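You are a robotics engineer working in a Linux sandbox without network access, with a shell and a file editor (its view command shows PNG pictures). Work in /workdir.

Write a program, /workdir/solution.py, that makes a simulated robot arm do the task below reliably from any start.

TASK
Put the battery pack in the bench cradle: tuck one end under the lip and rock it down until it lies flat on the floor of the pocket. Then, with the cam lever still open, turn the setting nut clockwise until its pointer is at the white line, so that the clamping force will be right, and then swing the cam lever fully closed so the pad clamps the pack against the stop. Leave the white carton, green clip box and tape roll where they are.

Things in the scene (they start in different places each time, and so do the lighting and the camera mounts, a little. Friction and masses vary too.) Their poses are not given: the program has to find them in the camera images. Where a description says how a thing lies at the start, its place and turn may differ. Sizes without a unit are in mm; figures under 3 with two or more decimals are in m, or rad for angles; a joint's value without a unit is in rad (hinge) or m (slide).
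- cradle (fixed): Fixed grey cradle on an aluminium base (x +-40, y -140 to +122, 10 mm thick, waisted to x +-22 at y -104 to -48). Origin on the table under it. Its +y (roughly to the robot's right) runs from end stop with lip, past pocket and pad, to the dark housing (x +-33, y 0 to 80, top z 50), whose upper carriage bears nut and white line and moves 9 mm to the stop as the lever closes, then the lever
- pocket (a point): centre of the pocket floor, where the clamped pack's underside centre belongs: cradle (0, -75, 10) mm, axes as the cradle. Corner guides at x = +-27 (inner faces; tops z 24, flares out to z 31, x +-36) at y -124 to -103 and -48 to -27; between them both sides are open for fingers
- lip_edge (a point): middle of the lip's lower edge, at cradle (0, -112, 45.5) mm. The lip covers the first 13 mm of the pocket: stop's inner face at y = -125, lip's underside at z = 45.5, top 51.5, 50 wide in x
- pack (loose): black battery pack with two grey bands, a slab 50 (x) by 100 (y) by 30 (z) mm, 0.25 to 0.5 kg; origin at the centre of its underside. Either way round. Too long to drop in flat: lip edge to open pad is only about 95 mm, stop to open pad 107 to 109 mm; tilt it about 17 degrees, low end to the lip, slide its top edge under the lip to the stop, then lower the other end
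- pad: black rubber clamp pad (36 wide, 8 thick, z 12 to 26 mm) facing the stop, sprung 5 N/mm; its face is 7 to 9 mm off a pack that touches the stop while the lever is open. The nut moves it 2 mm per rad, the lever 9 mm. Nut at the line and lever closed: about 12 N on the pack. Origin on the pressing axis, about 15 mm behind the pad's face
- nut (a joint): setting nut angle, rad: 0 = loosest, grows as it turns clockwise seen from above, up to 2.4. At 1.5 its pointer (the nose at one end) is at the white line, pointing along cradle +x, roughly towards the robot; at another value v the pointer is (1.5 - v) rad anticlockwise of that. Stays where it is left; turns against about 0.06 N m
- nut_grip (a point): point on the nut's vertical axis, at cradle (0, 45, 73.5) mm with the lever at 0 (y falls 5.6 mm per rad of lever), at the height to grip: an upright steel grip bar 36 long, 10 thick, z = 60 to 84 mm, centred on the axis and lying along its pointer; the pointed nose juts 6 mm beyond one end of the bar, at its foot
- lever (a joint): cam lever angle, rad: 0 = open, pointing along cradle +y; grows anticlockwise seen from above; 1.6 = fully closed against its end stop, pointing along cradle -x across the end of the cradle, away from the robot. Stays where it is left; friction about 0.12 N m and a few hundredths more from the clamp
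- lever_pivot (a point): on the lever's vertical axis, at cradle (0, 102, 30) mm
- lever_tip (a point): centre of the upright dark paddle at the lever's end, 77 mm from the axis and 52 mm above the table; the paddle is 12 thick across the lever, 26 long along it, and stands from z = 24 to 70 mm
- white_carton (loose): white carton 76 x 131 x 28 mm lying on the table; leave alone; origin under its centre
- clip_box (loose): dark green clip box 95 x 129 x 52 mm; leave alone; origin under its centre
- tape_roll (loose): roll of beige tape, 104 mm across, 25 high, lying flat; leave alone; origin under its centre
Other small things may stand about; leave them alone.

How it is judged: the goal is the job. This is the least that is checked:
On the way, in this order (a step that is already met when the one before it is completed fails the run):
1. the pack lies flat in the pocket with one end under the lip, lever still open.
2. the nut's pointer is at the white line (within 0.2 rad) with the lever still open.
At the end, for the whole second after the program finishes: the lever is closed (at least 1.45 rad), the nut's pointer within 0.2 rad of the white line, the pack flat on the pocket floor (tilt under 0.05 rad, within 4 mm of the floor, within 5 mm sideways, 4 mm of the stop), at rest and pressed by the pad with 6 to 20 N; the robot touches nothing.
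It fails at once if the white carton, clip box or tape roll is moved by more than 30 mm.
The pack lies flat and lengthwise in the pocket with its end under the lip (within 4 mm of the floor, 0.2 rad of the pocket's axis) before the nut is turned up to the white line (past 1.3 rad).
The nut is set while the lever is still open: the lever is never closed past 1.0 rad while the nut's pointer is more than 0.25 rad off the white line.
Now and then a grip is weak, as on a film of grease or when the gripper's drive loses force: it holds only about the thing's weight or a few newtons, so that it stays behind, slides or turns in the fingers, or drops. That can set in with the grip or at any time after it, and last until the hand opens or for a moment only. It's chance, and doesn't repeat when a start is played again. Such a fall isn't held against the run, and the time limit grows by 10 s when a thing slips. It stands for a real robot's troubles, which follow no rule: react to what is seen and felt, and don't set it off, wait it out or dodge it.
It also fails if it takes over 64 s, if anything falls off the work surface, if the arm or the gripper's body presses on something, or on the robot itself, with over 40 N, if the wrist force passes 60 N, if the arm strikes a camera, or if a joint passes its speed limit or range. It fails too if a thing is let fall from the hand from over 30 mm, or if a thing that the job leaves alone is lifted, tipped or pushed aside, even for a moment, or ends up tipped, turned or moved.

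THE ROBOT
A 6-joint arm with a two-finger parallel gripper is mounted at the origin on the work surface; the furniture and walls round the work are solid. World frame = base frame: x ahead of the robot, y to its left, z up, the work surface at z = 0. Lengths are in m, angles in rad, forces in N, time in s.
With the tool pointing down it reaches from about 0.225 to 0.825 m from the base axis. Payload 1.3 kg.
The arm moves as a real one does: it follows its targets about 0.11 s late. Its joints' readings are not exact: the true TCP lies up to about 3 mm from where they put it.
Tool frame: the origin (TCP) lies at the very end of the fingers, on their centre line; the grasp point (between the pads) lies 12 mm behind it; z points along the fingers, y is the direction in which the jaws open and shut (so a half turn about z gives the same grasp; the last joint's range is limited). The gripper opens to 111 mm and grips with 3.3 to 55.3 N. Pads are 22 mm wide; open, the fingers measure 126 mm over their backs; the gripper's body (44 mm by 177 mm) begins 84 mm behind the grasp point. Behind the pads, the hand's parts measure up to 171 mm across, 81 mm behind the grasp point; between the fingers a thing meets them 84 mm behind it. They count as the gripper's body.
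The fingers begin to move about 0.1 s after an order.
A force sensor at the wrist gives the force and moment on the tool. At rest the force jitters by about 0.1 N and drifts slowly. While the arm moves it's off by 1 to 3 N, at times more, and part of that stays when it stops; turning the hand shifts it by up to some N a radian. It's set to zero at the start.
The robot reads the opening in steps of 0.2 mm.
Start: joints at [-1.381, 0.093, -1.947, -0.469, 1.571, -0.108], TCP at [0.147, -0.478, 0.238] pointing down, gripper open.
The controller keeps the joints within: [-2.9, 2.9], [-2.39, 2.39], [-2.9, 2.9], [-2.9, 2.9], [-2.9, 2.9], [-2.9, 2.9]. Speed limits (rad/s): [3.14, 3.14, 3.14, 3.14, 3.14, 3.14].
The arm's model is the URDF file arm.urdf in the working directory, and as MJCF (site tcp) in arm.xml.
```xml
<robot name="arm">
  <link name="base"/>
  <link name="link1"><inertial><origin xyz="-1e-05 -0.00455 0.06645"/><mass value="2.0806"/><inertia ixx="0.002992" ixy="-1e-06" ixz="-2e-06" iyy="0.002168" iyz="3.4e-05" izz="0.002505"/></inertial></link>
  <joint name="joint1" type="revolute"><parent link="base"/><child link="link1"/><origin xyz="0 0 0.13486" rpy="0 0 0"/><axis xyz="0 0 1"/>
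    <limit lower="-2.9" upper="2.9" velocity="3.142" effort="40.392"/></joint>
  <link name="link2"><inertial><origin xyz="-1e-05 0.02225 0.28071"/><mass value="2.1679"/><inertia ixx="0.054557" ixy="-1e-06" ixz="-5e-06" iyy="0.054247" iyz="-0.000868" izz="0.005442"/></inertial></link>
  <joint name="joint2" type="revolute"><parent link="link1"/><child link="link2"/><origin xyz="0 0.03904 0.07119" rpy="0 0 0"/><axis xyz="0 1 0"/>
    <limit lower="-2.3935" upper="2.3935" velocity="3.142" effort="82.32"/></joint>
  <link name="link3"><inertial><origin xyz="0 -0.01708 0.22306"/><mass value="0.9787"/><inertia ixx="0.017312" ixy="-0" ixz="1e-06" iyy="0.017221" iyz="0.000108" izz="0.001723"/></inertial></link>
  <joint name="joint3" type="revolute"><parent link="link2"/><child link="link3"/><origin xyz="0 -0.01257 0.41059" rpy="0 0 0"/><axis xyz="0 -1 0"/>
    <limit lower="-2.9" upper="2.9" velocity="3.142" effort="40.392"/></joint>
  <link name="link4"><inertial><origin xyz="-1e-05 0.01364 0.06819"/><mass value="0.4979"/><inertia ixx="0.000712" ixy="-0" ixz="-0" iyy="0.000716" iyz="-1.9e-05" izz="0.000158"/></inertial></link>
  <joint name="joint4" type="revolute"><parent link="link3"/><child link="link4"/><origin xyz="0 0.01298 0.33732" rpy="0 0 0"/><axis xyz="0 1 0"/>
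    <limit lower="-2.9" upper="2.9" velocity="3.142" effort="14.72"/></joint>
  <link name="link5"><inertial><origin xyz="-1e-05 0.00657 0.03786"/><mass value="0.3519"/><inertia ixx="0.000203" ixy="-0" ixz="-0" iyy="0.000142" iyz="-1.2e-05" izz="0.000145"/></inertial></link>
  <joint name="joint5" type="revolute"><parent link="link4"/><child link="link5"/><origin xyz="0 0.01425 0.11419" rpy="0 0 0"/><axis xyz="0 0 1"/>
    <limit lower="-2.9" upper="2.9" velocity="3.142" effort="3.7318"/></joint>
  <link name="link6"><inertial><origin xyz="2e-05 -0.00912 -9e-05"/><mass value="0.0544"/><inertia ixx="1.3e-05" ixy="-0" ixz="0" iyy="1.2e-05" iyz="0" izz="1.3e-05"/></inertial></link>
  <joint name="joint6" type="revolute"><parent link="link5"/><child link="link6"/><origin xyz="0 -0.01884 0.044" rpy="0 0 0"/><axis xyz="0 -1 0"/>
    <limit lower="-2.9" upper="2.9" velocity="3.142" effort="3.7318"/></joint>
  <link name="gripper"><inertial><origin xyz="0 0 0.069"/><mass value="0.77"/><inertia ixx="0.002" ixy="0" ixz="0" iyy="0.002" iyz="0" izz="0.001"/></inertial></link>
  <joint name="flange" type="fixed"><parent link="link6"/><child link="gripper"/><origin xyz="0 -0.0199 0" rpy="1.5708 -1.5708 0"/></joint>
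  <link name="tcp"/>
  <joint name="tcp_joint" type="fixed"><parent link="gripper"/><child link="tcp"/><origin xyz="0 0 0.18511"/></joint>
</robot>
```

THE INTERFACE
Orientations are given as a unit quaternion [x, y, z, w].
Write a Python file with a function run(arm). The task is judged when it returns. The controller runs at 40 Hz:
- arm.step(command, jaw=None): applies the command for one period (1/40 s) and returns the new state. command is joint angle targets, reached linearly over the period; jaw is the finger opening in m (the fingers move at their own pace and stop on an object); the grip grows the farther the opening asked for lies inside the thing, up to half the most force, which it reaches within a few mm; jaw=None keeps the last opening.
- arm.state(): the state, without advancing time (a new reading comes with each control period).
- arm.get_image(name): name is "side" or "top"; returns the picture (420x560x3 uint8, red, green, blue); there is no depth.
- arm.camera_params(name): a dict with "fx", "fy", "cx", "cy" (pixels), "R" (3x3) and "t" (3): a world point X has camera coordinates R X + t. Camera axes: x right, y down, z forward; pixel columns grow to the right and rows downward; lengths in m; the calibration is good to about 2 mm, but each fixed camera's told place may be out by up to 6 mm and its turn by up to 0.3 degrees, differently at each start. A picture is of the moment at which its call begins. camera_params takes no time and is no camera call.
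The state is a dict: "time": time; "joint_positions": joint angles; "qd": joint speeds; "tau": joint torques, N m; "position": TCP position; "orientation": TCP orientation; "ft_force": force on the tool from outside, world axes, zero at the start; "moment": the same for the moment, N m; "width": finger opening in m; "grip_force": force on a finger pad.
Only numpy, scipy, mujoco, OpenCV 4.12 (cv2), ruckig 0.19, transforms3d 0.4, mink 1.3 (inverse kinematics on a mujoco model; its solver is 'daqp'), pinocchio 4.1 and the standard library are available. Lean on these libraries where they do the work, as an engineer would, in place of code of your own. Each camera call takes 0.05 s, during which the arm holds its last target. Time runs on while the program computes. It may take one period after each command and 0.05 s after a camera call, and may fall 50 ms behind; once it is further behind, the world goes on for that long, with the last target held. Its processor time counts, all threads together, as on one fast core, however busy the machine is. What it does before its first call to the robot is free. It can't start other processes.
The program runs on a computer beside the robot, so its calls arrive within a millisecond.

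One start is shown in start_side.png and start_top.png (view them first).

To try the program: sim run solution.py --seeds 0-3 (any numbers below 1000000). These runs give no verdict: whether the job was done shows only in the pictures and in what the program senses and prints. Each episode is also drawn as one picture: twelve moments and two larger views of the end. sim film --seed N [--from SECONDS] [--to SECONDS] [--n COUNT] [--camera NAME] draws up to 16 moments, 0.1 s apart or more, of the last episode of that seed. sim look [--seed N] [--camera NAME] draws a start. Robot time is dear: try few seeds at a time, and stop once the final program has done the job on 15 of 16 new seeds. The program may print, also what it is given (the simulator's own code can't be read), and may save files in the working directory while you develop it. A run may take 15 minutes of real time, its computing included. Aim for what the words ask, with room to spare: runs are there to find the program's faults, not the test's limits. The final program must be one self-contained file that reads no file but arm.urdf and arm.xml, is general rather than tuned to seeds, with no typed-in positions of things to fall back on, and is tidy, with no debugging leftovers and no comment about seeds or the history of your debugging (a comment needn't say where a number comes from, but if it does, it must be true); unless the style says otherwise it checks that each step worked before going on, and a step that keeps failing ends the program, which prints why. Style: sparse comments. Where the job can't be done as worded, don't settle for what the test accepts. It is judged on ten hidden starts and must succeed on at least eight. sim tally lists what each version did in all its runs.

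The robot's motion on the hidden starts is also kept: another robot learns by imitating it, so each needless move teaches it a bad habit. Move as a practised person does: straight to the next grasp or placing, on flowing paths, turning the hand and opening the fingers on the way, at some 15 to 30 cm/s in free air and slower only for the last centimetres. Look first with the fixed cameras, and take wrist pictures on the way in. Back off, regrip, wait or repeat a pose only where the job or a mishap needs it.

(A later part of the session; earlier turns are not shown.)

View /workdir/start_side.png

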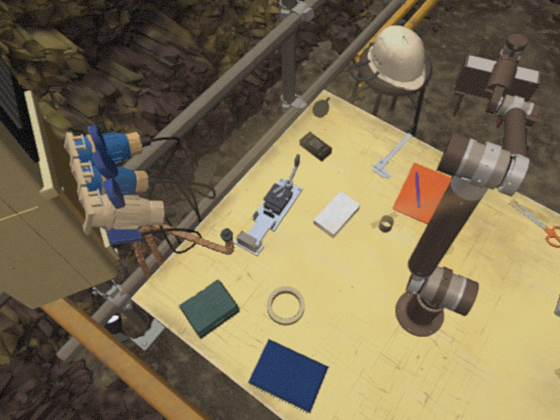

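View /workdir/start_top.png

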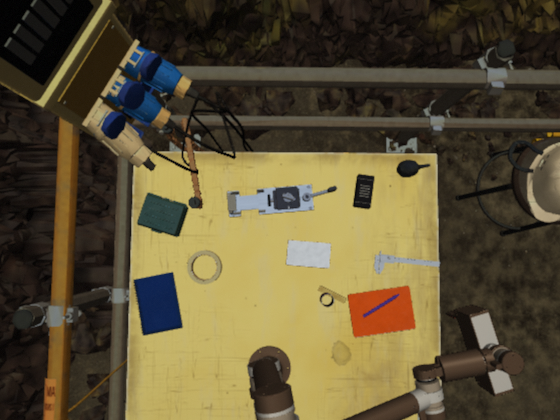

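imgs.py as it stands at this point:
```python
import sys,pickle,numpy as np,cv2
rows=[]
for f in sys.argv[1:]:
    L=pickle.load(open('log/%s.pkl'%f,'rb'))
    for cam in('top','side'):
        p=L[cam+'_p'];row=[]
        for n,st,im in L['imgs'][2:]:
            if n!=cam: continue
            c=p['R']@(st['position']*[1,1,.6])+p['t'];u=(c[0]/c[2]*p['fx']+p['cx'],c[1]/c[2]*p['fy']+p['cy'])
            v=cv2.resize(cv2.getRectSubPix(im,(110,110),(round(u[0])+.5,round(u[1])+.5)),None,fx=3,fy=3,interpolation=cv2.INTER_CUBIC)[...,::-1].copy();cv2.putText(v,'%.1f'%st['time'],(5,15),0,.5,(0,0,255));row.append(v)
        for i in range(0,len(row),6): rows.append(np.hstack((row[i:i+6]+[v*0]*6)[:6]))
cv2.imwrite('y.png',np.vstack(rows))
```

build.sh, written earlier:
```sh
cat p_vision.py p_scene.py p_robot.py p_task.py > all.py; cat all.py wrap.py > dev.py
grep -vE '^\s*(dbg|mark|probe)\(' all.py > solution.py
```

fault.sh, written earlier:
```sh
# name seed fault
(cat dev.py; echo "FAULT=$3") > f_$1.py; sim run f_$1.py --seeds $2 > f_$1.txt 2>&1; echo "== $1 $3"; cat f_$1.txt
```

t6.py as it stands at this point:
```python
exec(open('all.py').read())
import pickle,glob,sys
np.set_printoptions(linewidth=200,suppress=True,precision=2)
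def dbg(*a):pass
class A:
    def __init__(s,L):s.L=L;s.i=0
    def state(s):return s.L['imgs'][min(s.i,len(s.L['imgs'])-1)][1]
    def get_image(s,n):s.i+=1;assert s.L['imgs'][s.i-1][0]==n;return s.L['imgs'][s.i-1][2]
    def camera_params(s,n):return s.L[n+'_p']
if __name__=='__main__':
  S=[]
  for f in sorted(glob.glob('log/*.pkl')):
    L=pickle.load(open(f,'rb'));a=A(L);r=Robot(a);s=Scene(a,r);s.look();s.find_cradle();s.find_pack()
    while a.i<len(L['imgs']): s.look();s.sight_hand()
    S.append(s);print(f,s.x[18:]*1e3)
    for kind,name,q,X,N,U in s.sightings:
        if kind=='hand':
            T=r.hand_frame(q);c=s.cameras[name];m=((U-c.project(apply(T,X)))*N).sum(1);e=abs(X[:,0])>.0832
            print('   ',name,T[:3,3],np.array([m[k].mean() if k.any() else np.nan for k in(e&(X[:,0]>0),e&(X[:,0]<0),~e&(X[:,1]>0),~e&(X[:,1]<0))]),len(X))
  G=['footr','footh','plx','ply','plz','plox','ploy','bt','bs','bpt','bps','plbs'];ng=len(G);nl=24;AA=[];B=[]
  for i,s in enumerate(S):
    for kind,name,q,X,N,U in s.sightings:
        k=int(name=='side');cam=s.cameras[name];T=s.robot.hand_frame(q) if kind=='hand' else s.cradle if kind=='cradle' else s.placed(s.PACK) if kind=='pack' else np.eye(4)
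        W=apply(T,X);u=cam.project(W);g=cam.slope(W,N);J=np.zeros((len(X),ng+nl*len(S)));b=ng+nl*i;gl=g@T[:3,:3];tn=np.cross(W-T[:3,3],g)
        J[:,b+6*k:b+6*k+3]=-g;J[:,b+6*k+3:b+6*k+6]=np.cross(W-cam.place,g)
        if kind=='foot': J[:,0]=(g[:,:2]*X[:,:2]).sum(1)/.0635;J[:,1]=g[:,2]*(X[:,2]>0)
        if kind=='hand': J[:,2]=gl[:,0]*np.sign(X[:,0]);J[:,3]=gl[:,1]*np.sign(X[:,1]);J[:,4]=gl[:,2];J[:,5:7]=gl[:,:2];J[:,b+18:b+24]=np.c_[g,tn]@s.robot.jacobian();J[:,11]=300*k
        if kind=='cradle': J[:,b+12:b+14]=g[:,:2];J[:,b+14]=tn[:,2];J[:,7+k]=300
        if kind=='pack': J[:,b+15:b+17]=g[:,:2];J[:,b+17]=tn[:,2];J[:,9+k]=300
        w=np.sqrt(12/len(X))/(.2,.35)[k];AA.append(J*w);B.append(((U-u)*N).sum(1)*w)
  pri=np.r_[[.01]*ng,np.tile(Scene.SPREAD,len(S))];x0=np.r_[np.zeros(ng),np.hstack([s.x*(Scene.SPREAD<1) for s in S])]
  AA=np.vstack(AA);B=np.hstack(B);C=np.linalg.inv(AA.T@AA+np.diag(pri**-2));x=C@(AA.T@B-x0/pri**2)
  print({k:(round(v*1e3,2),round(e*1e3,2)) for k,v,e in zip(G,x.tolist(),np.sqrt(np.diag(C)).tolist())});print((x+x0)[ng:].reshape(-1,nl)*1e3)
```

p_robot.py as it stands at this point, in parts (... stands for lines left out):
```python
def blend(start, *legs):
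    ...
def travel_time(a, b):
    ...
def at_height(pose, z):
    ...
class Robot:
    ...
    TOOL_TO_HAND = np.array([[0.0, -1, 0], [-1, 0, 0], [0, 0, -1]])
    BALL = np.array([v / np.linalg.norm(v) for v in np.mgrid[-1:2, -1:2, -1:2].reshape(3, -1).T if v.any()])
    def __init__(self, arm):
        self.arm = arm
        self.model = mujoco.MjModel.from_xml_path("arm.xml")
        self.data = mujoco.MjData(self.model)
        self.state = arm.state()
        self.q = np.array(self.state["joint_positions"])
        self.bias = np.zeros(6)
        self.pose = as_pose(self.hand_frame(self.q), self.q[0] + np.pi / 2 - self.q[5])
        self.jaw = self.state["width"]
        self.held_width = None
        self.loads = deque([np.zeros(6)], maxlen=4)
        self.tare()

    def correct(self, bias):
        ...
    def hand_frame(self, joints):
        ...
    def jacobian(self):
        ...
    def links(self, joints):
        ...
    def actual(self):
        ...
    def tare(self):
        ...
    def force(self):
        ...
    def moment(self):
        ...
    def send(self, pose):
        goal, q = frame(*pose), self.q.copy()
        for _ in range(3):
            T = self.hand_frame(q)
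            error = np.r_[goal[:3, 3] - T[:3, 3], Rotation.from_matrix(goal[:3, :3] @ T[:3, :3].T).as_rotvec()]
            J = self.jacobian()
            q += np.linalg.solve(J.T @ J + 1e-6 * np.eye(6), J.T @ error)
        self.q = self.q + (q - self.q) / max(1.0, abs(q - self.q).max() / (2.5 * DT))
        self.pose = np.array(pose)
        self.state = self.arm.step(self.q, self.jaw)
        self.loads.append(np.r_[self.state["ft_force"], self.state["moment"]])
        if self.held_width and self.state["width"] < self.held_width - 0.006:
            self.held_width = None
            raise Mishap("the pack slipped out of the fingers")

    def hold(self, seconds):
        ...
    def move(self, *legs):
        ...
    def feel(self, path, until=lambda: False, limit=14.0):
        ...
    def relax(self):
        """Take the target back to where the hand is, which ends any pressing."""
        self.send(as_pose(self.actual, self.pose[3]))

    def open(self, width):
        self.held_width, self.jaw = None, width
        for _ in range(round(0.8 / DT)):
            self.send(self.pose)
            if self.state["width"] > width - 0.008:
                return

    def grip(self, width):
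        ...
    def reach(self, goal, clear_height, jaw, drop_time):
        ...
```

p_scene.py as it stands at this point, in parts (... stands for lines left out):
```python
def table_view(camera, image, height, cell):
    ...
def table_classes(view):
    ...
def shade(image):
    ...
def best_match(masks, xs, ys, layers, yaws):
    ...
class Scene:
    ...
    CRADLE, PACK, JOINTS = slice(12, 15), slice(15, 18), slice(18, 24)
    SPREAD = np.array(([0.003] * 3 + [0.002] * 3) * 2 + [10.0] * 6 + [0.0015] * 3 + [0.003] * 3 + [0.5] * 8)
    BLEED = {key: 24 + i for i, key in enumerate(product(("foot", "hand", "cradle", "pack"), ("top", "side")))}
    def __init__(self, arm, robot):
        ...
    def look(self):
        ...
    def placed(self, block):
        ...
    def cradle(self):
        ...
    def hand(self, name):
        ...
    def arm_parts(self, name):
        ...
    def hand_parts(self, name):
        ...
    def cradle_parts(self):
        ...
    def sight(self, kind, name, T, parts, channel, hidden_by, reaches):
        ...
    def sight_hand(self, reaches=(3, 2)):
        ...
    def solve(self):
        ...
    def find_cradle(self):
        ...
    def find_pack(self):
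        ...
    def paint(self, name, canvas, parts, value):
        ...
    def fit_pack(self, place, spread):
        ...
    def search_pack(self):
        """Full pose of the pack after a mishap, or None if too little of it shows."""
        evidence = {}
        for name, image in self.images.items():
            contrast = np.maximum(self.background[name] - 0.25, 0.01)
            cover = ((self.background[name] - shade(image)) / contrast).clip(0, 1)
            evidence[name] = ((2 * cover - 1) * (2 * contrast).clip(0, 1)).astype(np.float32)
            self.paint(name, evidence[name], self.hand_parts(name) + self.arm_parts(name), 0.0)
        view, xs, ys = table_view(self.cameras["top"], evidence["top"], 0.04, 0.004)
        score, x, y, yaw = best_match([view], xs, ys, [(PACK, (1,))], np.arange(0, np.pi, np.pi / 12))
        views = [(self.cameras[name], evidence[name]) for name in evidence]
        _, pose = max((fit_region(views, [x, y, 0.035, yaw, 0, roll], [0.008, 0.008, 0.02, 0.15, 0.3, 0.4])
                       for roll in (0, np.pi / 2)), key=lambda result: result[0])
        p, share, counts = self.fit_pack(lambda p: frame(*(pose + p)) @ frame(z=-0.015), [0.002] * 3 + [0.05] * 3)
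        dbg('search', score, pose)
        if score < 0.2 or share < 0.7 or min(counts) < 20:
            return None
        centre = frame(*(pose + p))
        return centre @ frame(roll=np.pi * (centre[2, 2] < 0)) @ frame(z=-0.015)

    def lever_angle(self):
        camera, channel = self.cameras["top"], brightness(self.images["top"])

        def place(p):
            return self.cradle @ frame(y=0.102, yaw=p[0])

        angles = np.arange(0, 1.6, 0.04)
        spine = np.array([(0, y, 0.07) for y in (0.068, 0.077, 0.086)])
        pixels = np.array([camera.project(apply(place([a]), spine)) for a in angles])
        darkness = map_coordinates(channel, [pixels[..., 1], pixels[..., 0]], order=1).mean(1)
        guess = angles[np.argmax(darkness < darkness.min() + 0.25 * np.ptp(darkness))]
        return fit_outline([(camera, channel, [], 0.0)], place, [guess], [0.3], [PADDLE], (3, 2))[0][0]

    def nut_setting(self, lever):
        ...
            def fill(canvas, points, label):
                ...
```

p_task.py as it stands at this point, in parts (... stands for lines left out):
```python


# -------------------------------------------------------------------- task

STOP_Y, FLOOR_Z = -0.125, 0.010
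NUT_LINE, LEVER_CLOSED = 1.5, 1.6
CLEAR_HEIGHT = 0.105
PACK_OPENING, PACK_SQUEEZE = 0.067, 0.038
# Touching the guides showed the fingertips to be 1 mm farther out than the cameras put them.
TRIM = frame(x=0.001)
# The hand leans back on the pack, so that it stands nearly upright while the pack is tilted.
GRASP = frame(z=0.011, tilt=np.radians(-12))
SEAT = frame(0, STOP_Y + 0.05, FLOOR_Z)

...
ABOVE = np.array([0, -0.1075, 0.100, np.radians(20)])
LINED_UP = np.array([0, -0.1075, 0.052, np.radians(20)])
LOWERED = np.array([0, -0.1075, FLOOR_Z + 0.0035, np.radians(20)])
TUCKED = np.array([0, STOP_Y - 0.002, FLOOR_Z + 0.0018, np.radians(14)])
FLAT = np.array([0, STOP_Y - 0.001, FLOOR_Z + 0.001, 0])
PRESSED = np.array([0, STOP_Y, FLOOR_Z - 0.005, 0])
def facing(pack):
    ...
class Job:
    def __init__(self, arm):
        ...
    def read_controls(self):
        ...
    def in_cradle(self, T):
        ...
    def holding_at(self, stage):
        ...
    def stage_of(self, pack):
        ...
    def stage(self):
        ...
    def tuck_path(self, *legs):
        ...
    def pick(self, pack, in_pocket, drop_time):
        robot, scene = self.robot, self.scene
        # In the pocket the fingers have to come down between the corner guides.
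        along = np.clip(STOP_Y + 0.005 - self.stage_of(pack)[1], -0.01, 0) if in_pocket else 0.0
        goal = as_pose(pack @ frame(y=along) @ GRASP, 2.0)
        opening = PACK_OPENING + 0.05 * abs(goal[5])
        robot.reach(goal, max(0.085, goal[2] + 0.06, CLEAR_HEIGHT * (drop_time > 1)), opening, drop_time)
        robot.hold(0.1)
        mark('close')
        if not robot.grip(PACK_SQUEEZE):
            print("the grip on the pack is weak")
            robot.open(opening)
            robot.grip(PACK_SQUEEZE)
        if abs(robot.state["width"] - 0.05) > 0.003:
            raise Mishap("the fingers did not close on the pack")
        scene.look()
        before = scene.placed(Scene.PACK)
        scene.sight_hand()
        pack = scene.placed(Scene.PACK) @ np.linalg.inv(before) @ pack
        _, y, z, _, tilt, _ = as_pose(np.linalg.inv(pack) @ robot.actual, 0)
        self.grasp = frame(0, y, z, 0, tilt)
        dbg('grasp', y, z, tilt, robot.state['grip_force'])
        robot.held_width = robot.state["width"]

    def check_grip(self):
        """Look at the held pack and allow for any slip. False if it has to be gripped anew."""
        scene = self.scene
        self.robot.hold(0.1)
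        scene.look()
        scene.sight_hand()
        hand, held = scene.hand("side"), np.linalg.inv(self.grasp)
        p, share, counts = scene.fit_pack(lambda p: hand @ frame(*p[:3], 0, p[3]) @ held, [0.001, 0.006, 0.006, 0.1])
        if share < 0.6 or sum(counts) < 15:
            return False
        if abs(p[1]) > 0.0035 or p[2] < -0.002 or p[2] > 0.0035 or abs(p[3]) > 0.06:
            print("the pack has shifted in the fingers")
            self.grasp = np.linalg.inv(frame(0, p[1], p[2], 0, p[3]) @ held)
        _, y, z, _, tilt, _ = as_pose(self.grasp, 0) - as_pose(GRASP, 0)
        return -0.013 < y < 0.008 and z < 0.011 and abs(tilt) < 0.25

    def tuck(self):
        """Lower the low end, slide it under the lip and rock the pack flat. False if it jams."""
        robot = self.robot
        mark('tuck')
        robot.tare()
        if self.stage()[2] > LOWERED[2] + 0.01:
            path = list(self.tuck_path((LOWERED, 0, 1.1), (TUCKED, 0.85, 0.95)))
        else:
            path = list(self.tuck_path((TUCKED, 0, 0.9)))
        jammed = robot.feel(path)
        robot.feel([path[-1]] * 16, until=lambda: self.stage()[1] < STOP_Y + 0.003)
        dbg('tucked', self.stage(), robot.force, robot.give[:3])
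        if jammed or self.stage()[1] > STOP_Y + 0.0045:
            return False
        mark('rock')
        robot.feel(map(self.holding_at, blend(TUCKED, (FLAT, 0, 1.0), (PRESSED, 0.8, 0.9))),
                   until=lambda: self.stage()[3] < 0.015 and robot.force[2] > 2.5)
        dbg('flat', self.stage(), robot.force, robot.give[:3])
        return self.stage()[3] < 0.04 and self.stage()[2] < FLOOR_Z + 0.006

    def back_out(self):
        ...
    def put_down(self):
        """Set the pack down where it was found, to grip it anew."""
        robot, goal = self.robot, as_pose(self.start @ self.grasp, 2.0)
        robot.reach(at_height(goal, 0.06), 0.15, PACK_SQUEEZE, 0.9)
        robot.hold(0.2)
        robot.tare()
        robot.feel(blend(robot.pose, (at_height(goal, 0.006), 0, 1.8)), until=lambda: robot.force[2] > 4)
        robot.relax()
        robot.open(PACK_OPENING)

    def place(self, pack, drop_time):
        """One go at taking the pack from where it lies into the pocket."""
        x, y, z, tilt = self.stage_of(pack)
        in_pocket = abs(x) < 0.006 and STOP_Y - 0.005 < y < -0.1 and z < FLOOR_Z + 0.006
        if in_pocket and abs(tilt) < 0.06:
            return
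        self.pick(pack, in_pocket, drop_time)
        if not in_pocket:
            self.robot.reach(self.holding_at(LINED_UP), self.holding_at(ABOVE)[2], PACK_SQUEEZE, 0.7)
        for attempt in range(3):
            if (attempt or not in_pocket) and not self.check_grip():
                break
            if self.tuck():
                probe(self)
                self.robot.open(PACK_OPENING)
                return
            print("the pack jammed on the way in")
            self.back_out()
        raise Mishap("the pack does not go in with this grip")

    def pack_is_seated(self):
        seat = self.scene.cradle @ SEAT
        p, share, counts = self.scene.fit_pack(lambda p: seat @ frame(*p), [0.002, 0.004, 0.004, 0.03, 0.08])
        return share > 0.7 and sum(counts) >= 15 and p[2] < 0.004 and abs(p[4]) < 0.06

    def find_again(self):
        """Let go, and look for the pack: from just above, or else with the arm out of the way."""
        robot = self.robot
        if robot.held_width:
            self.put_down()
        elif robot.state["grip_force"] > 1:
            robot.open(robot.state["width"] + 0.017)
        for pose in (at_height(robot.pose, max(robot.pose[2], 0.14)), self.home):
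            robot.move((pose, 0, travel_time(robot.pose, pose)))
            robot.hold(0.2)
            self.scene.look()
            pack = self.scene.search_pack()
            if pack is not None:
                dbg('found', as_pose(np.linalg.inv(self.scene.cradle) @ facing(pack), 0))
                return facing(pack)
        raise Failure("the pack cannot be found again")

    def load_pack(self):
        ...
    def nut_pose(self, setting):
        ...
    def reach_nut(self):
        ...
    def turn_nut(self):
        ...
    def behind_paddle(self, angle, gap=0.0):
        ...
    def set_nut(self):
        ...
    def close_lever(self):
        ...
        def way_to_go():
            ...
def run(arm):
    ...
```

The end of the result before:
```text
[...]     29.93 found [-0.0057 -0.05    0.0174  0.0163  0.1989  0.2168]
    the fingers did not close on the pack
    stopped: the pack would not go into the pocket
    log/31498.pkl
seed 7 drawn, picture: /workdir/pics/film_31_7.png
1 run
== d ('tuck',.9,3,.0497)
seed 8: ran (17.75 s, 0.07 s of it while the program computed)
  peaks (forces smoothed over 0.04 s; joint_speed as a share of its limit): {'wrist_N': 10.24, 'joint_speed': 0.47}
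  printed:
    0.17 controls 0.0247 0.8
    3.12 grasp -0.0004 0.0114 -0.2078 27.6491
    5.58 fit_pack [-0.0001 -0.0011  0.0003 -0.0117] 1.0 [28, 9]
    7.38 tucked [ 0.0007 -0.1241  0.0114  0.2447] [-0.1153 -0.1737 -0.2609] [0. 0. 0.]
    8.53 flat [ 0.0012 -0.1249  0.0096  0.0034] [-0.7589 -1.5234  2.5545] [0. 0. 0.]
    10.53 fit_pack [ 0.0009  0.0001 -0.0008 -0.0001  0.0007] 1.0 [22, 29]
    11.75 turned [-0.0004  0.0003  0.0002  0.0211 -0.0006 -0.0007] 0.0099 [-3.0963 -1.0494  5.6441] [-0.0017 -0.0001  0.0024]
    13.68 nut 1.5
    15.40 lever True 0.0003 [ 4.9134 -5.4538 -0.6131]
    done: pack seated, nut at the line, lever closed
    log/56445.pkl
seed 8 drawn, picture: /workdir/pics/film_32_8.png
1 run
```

```bash
cd /workdir; python show.py 31498 5 18; python imgs.py 31498
```

View /workdir/z.png

View /workdir/pics/film_31_7.png

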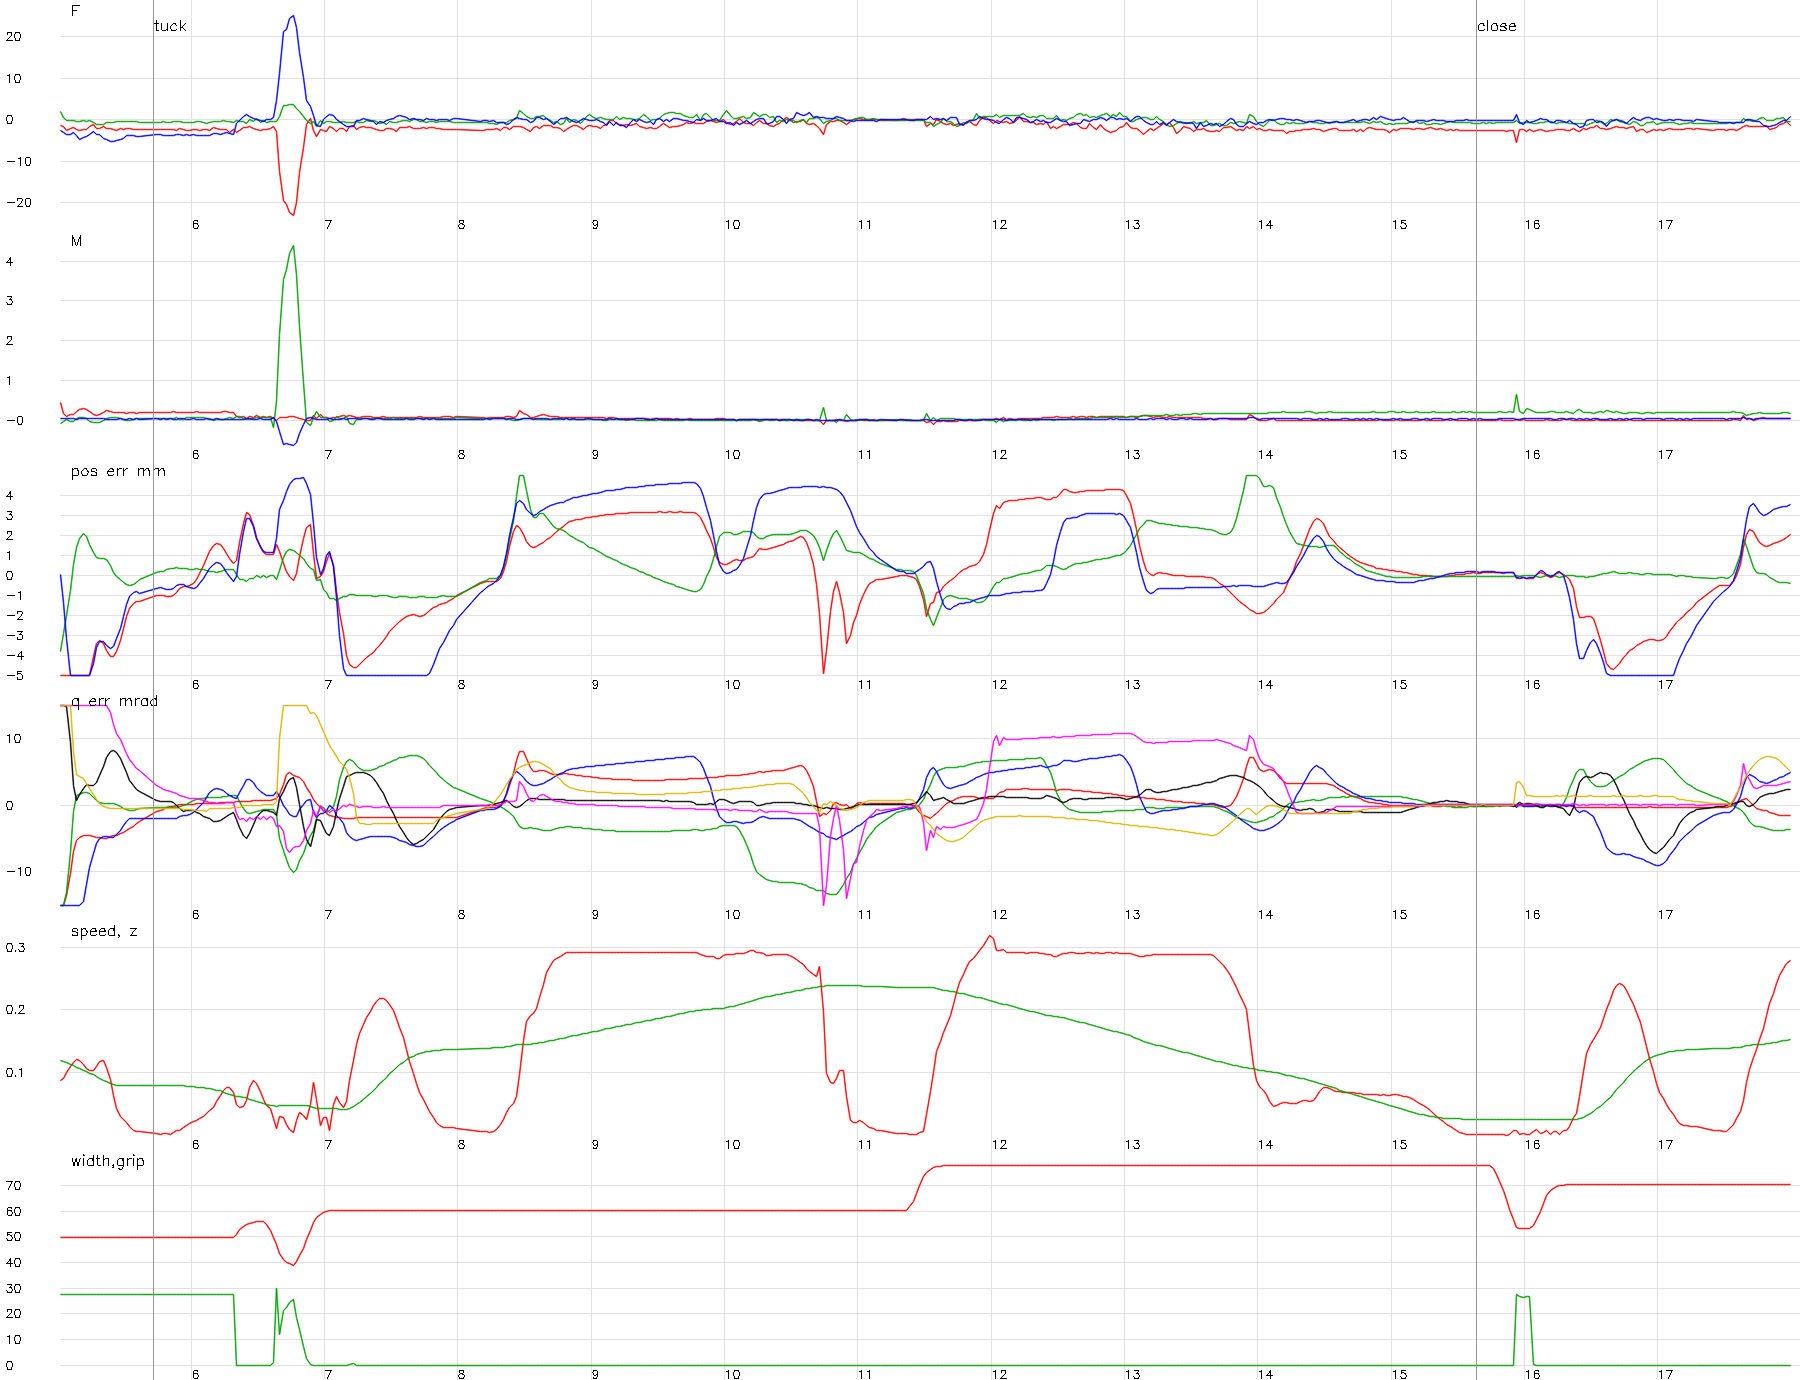

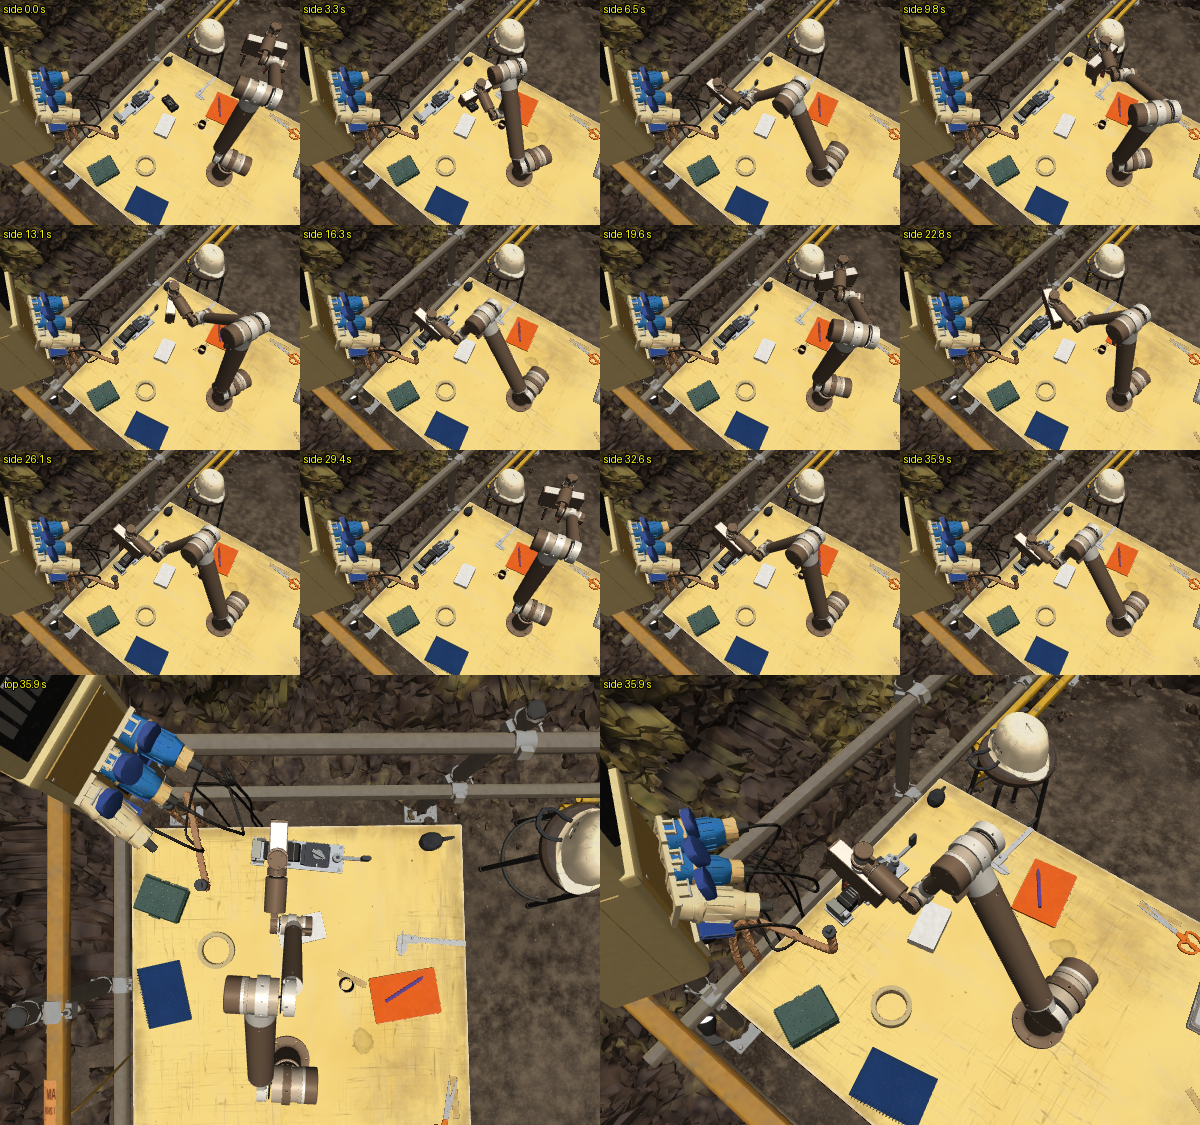

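```bash
cd /workdir; cp log/31498.pkl c.pkl; cp log/28648.pkl b.pkl; cp log/63380.pkl a.pkl; cat > t8.py <<'E'
exec(open('t6.py').read().split("if __name__")[0])
np.set_printoptions(precision=4)
def dbg(*a):print('  ',*a)
out=[]
for f,idx in [x.split(':') for x in sys.argv[1:]]:
  L=pickle.load(open(f+'.pkl','rb'));a=A(L);r=Robot(a);s=Scene(a,r);s.look();s.find_cradle();s.find_pack();s.look();s.sight_hand()
  for i in idx.split(','):
    a.i=2*int(i);r.state=a.state();s.look();P=s.search_pack();row=[]
    if P is not None: print(f,i,as_pose(np.linalg.inv(s.cradle)@facing(P),0))
    else: print('none');continue
    for n in('top','side'):
        c=s.cameras[n];o=np.round(c.project(P[:3,3])).astype(int)-35;v=cv2.resize(s.images[n][o[1]:o[1]+70,o[0]:o[0]+70,::-1],None,fx=7,fy=7,interpolation=cv2.INTER_CUBIC);row.append(v.copy())
        u=np.int32((c.project(apply(P,PACK))-o+.5)*7)
        for k in range(4):
            for p,q in((k,(k+1)%4),(k+4,(k+1)%4+4),(k,k+4)): cv2.line(v,u[p],u[q],(0,0,255))
        row.append(v)
    out.append(np.hstack(row))
cv2.imwrite('z.png',np.vstack(out))
E
python t8.py c:4,6 b:2
```

View /workdir/z.png

```text
   fit_pack [ 0.0003  0.0004  0.0014  0.0043 -0.0034  0.0084] 0.8987341772151899 [27, 44]
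   search 0.8240610361099243 [ 0.5813  0.0027  0.0304 -0.0933 -0.2069 -0.2324]
c 4 [-0.0049 -0.0496  0.0174  0.0173  0.2103  0.224 ]
   fit_pack [ 0.0003  0.0004  0.0014  0.0034 -0.0006  0.0117] 0.9125 [29, 44]
   search 0.8285411596298218 [ 0.5818  0.0026  0.0303 -0.0913 -0.1991 -0.2312]
c 6 [-0.0054 -0.0498  0.0173  0.0184  0.1997  0.2195]
   fit_pack [ 0.0006 -0.0005 -0.0016 -0.0129 -0.013   0.0182] 1.0 [64, 54]
   search 0.4671309292316437 [ 0.5098 -0.2266  0.0192  0.009   0.0491 -0.0693]
b 2 [-0.0711  0.2658  0.0026  0.0828 -0.0361  0.0511]
```

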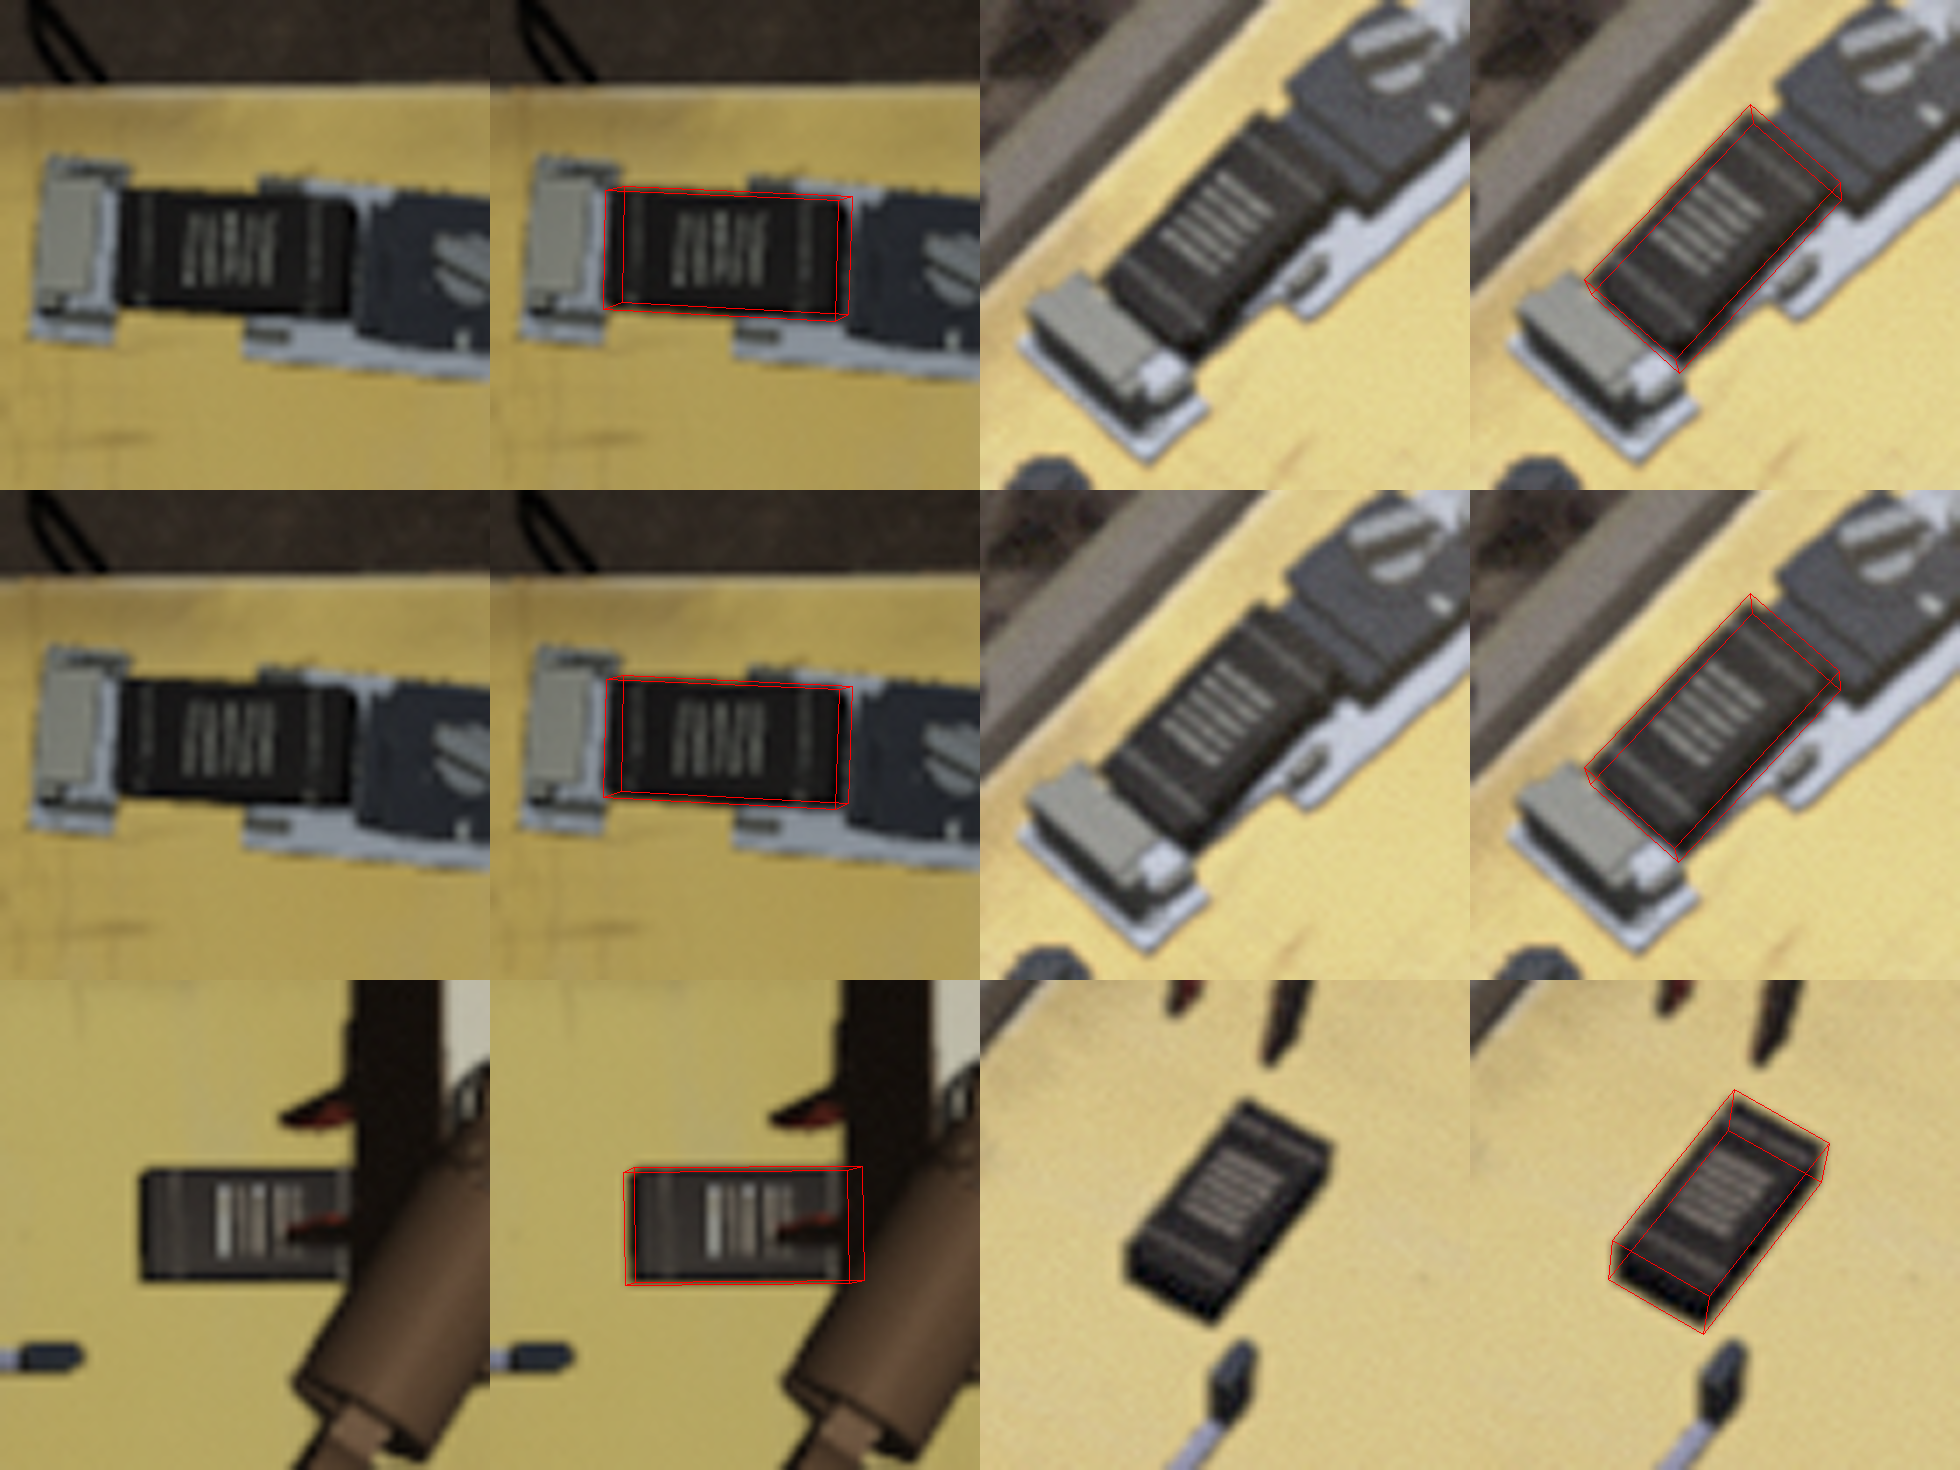

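```bash
cd /workdir; python - <<'E'
s=open('p_robot.py').read()
s=s.replace("        self.held_width = None\n        self.loads","        self.carrying = False\n        self.loads")
s=s.replace('''        if self.held_width and self.state["width"] < self.held_width - 0.006:
            self.held_width = None
''','''        if self.carrying and self.state["width"] < self.jaw + 0.003:
            self.carrying = False
''').replace("self.held_width, self.jaw = None, width","self.carrying, self.jaw = False, width")
s=s.replace('''        """Take the target back to where the hand is, which ends any pressing."""
''','''        """Take the target back to where the hand is, which ends any pressing."""
        self.give = np.zeros(6)
''')
open('p_robot.py','w').write(s)

s=open('p_scene.py').read()
a=s.index("        p, share, counts = self.fit_pack(lambda p: frame(*(pose + p))");b=s.index("    def lever_angle")
s=s[:a]+'''        centre = frame(*pose)
        pack, spread = centre @ frame(roll=np.pi * (centre[2, 2] < 0)) @ frame(z=-0.015), [0.002] * 3 + [0.05] * 3
        if apply(pack, PACK[:4])[:, 2].max() < 0.013:
            pack, spread = frame(*pose[:2], 0, pose[3]), [0.004, 0.004, 1e-6, 0.1]
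        p, share, counts = self.fit_pack(lambda p: pack @ frame(*p), spread)
        dbg('search', score, pose)
        return pack @ frame(*p) if score > 0.2 and share > 0.7 and min(counts) >= 18 else None

'''+s[b:]
open('p_scene.py','w').write(s)

s=open('p_task.py').read()
s=s.replace("0.067, 0.038","0.067, 0.043")
a=s.index("    def pick(");b=s.index("        opening = PACK_OPENING + 0.05")
s=s[:a]+'''    def choose_grasp(self, pack):
        """The grasp nearest the usual one whose fingers keep clear of the cradle."""
        fingers = np.array(list(product((-42, -34, -26, 26, 34, 42), (-11, 0, 11), (0, 10, 25)))) * MM
        nut = apply(frame(y=0.045), disc(19, 58, 84))
        paddle = apply(frame(y=0.102, yaw=self.lever), PADDLE)
        in_cradle = np.linalg.inv(self.scene.cradle) @ pack

        def cost(grasp):
            points = apply(in_cradle @ grasp, fingers)
            depth = max(np.minimum(points - part.min(0), part.max(0) - points).min(1).max()
                        for part in [*CRADLE_BASE, *CRADLE_TOP, nut, paddle])
            return 20 * max(depth + 0.003, 0) + np.abs(grasp - GRASP)[:3, 3].sum()

        return min((frame(y=y * MM, z=z * MM) @ GRASP for y in range(-14, 9, 2) for z in (0, 3, 6)), key=cost)

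    def pick(self, pack, drop_time):
        robot, scene = self.robot, self.scene
        goal = as_pose(pack @ self.choose_grasp(pack), 2.0)
'''+s[b:]
s=s.replace('''abs(robot.state["width"] - 0.05) > 0.003''','''not 0.047 < robot.state["width"] < 0.055''').replace('robot.held_width = robot.state["width"]','robot.carrying = True')
s=s.replace("return -0.013 < y < 0.008 and z < 0.011 and abs(tilt) < 0.25","return -0.016 < y < 0.011 and z < 0.012 and abs(tilt) < 0.25")
a=s.index("        if self.stage()[2] > LOWERED[2] + 0.01:");b=s.index("        jammed = robot.feel(path)")
s=s[:a]+'''        lowering = self.stage()[2] > LOWERED[2] + 0.01
        path = list(self.tuck_path((LOWERED, 0, 1.1), (TUCKED, 0.85, 0.95)) if lowering else
                    self.tuck_path((TUCKED, 0, 0.9)))
        jammed = robot.feel(path, until=lambda: lowering and robot.force[2] > 4.5 and self.stage()[1] > -0.114)
        if jammed and lowering and robot.force[2] > 4.5 and self.stage()[2] < FLOOR_Z + 0.014:
            # The floor came early, so the pack sits lower in the fingers than was thought.
            robot.relax()
            self.grasp = frame(z=self.stage()[2] - FLOOR_Z + 0.001) @ self.grasp
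            dbg('floor early', self.grasp[:3, 3])
            path = list(self.tuck_path((np.r_[LOWERED[:2], TUCKED[2], LOWERED[3]], 0, 0.3), (TUCKED, 0.3, 0.9)))
            jammed = robot.feel(path, limit=18)
        if not jammed:
            robot.feel([path[-1]] * 16, until=lambda: self.stage()[1] < STOP_Y + 0.003)
'''+s[s.index("        dbg('tucked'"):]
s=s.replace("self.pick(pack, in_pocket, drop_time)","self.pick(pack, drop_time)")
a=s.index("    def find_again");b=s.index("            robot.hold(0.2)\n            self.scene.look()")
s=s[:a]+'''    def find_again(self):
        """Let go, and look for the pack: from beside it, or else with the arm right out of the way."""
        robot = self.robot
        if robot.carrying:
            self.put_down()
        else:
            robot.jaw = max(robot.jaw, PACK_OPENING)
            robot.relax()
        aside = at_height(as_pose(frame(yaw=-0.4) @ frame(*robot.pose[:4]), robot.pose[3]), 0.15)
        for pose in (aside, self.home):
            robot.reach(pose, max(pose[2], 0.15), PACK_OPENING, 0.4)
'''+s[b:]
s=s.replace("            robot.hold(0.2)\n            self.scene.look()","            robot.hold(0.1)\n            self.scene.look()")
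s=s.replace('''                dbg('found', as_pose(np.linalg.inv(self.scene.cradle) @ facing(pack), 0))
''','''                dbg('found', as_pose(np.linalg.inv(self.scene.cradle) @ facing(pack), 0))
                if pack[2, 2] < 0.7:
                    raise Failure("the pack has fallen on its side")
''')
open('p_task.py','w').write(s)
E
sh build.sh; sh fault.sh c 7 "('tuck',0.5,.2,.056)"; sh fault.sh e 6 "('tuck',1.2,.6,.056)"; sh fault.sh f 5 "('close',2.05,.4,.056)"; sh fault.sh g 10 "('close',2.0,.4,.056)"
```

```text
== c ('tuck',0.5,.2,.056)
seed 7: ran (45.96 s, 0.18 s of it while the program computed)
  peaks (forces smoothed over 0.04 s; joint_speed as a share of its limit): {'wrist_N': 18.95, 'joint_speed': 0.56}
  printed:
    0.10 controls 0.0296 0.35
    3.23 grasp -0.0008 0.0115 -0.2106 27.6364
    5.70 fit_pack [-0.0004  0.      0.0007  0.013 ] 1.0 [30, 15]
    6.40 tucked [-0.0034 -0.1077  0.0319  0.3505] [ 0.6813 -0.451   4.8043] [-0.     -0.      0.0001]
    the pack jammed on the way in
    6.40 twist 0.0076
    the pack slipped out of the fingers
    8.62 fit_pack [ 0.0004  0.0004  0.0013  0.0073 -0.0077  0.0178] 0.8961 [27, 42]
    8.62 search 0.8346 [ 0.5814  0.0025  0.0309 -0.0724 -0.2162 -0.2393]
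    8.62 found [-0.005  -0.0499  0.0179  0.0397  0.2254  0.2203]
    11.93 grasp -0.0141 0.0111 -0.2098 27.1952
    12.12 tucked [-0.0043 -0.1049  0.0065  0.2245] [-4.955   1.4939 14.3763] [-0.0002  0.0001  0.0007]
    the pack jammed on the way in
    12.12 twist -0.0041
    13.95 fit_pack [ 0.0001 -0.0028  0.0027 -0.0248] 1.0 [22, 21]
    16.15 tucked [-0.0012 -0.1117  0.0117  0.2707] [-0.4637 -6.9988  2.0007] [-0.0011 -0.0064  0.0013]
    the pack jammed on the way in
    16.15 twist 0.0972
    17.98 fit_pack [ 0.     -0.0023  0.0019 -0.0135] 1.0 [22, 31]
    20.18 tucked [-0.0008 -0.112   0.0115  0.2691] [-0.4258 -6.7519  1.9475] [-0.0012 -0.0061  0.0012]
    the pack jammed on the way in
    20.18 twist 0.0576
    the pack does not go in with this grip
    27.93 fit_pack [-0.0004 -0.0003 -0.      0.0042] 1.0 [69, 71]
    27.93 search 0.6642 [ 0.425  -0.1774  0.0165  1.2491  0.0064  0.0259]
    27.93 found [ 0.1351  0.1437 -0.     -1.7814  0.      0.    ]
    31.03 grasp -0.0001 0.0111 -0.2097 27.6498
    33.51 fit_pack [-0.0002 -0.0005  0.0004  0.0021] 1.0 [30, 11]
    35.31 tucked [-0.0006 -0.1242  0.0118  0.2458] [-0.6378 -0.2527  0.0958] [0. 0. 0.]
    36.48 flat [-0.0005 -0.1249  0.0103  0.0031] [-1.32   -1.3593  2.5556] [0. 0. 0.]
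    38.41 fit_pack [-0.0015  0.0004 -0.0011 -0.0036 -0.0023] 0.9254 [23, 39]
    39.91 turned [ 0.0001 -0.0002  0.0003  0.0101 -0.0004  0.0006] 0.0099 [-0.1533  0.454   1.4257] [0. 0. 0.]
    41.83 nut 1.5
    43.61 lever True 0.0008 [-3.3685 -5.2683  0.1328]
    done: pack seated, nut at the line, lever closed
    log/31498.pkl
seed 7 drawn, picture: /workdir/pics/film_33_7.png
1 run
== e ('tuck',1.2,.6,.056)
seed 6: ran (34.38 s, 0.13 s of it while the program computed)
  peaks (forces smoothed over 0.04 s; joint_speed as a share of its limit): {'wrist_N': 12.46, 'joint_speed': 0.53}
  printed:
    0.16 controls 0.0253 0.6
    3.08 grasp -0.0019 0.0118 -0.2108 27.6432
    5.73 fit_pack [-0.0003 -0.0007  0.0011  0.0044] 1.0 [28, 14]
    7.53 tucked [-0.0002 -0.127   0.0121  0.2463] [-0.0587  0.0027  2.6583] [0.     0.     0.0001]
    8.03 flat [-0.002 -0.127  0.015  0.168] [-5.4439  1.2645 13.2323] [-0.0007  0.0003  0.0022]
    the pack jammed on the way in
    8.03 twist -0.1689
    9.86 fit_pack [ 0.0003  0.0007 -0.003   0.0046] 0.5758 [13, 6]
    the pack does not go in with this grip
    16.16 fit_pack [-0.0003  0.0001 -0.     -0.0073] 1.0 [68, 71]
    16.16 search 0.5589 [ 0.4315 -0.2827  0.016   1.885  -0.0044  0.0003]
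    16.16 found [ 0.1024  0.276  -0.     -1.2147  0.      0.    ]
    19.28 grasp -0.0002 0.0111 -0.2102 27.6474
    21.96 fit_pack [-0.0002 -0.0008  0.0008  0.0038] 1.0 [29, 13]
    23.76 tucked [-0.0001 -0.1253  0.0117  0.2468] [-0.174  -0.464  -0.3404] [0. 0. 0.]
    25.01 flat [-0.0011 -0.1252  0.0103 -0.0004] [-1.0653 -0.0686  3.187 ] [0. 0. 0.]
    26.93 fit_pack [-0.0011  0.0004 -0.0011  0.     -0.0002] 1.0 [26, 34]
    28.28 turned [-0.      0.0004  0.0002  0.0197 -0.      0.0006] 0.0099 [-1.6891  1.7622  2.2891] [-0.0001  0.0001  0.0001]
    30.21 nut 1.5
    32.03 lever True 0.0002 [-3.0963 -5.3872  0.5642]
    done: pack seated, nut at the line, lever closed
    log/63380.pkl
seed 6 drawn, picture: /workdir/pics/film_34_6.png
1 run
== f ('close',2.05,.4,.056)
seed 5: stopped at 8.88 s: the arm or the gripper's body pressed on something with over 40 N (gripper body/arm wrist3 on conduit_0_c4) (8.88 s, 0.17 s of it while the program computed)
  peaks (forces smoothed over 0.04 s; joint_speed as a share of its limit): {'wrist_N': 42.5, 'joint_speed': 1.06}
  printed:
    0.19 controls 0.0512 0.55
    3.39 grasp 0.0002 0.0109 -0.2082 27.648
    the pack slipped out of the fingers
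    7.52 fit_pack [-0.0007 -0.0002  0.0015 -0.0098  0.0104  0.0599] 0.9818 [59, 49]
    7.52 search 0.8086 [ 0.488   0.1086  0.0388  0.529  -0.4537 -0.0659]
    7.52 found [-0.0227 -0.0613  0.0267 -2.536  -0.4426 -0.0104]
    log/28648.pkl
seed 5 drawn, picture: /workdir/pics/film_35_5.png
1 run
== g ('close',2.0,.4,.056)
seed 10: ran (8.5 s, 0.12 s of it while the program computed)
  peaks (forces smoothed over 0.04 s; joint_speed as a share of its limit): {'wrist_N': 5.16, 'joint_speed': 0.26}
  printed:
    0.10 controls 0.1685 0.3
    3.02 grasp 0.0001 0.0111 -0.2096 27.6467
    the pack slipped out of the fingers
    7.20 fit_pack [-0.0008 -0.0002  0.0003  0.0055 -0.0075  0.0968] 0.7023 [25, 67]
    7.20 search 0.5501 [ 0.4209 -0.0878  0.0296  2.8511  0.0088  2.186 ]
    7.20 found [ 0.1477  0.0225  0.0205 -0.1526 -0.0001 -0.8588]
    stopped: the pack has fallen on its side
    log/34140.pkl
seed 10 drawn, picture: /workdir/pics/film_36_10.png
1 run
```

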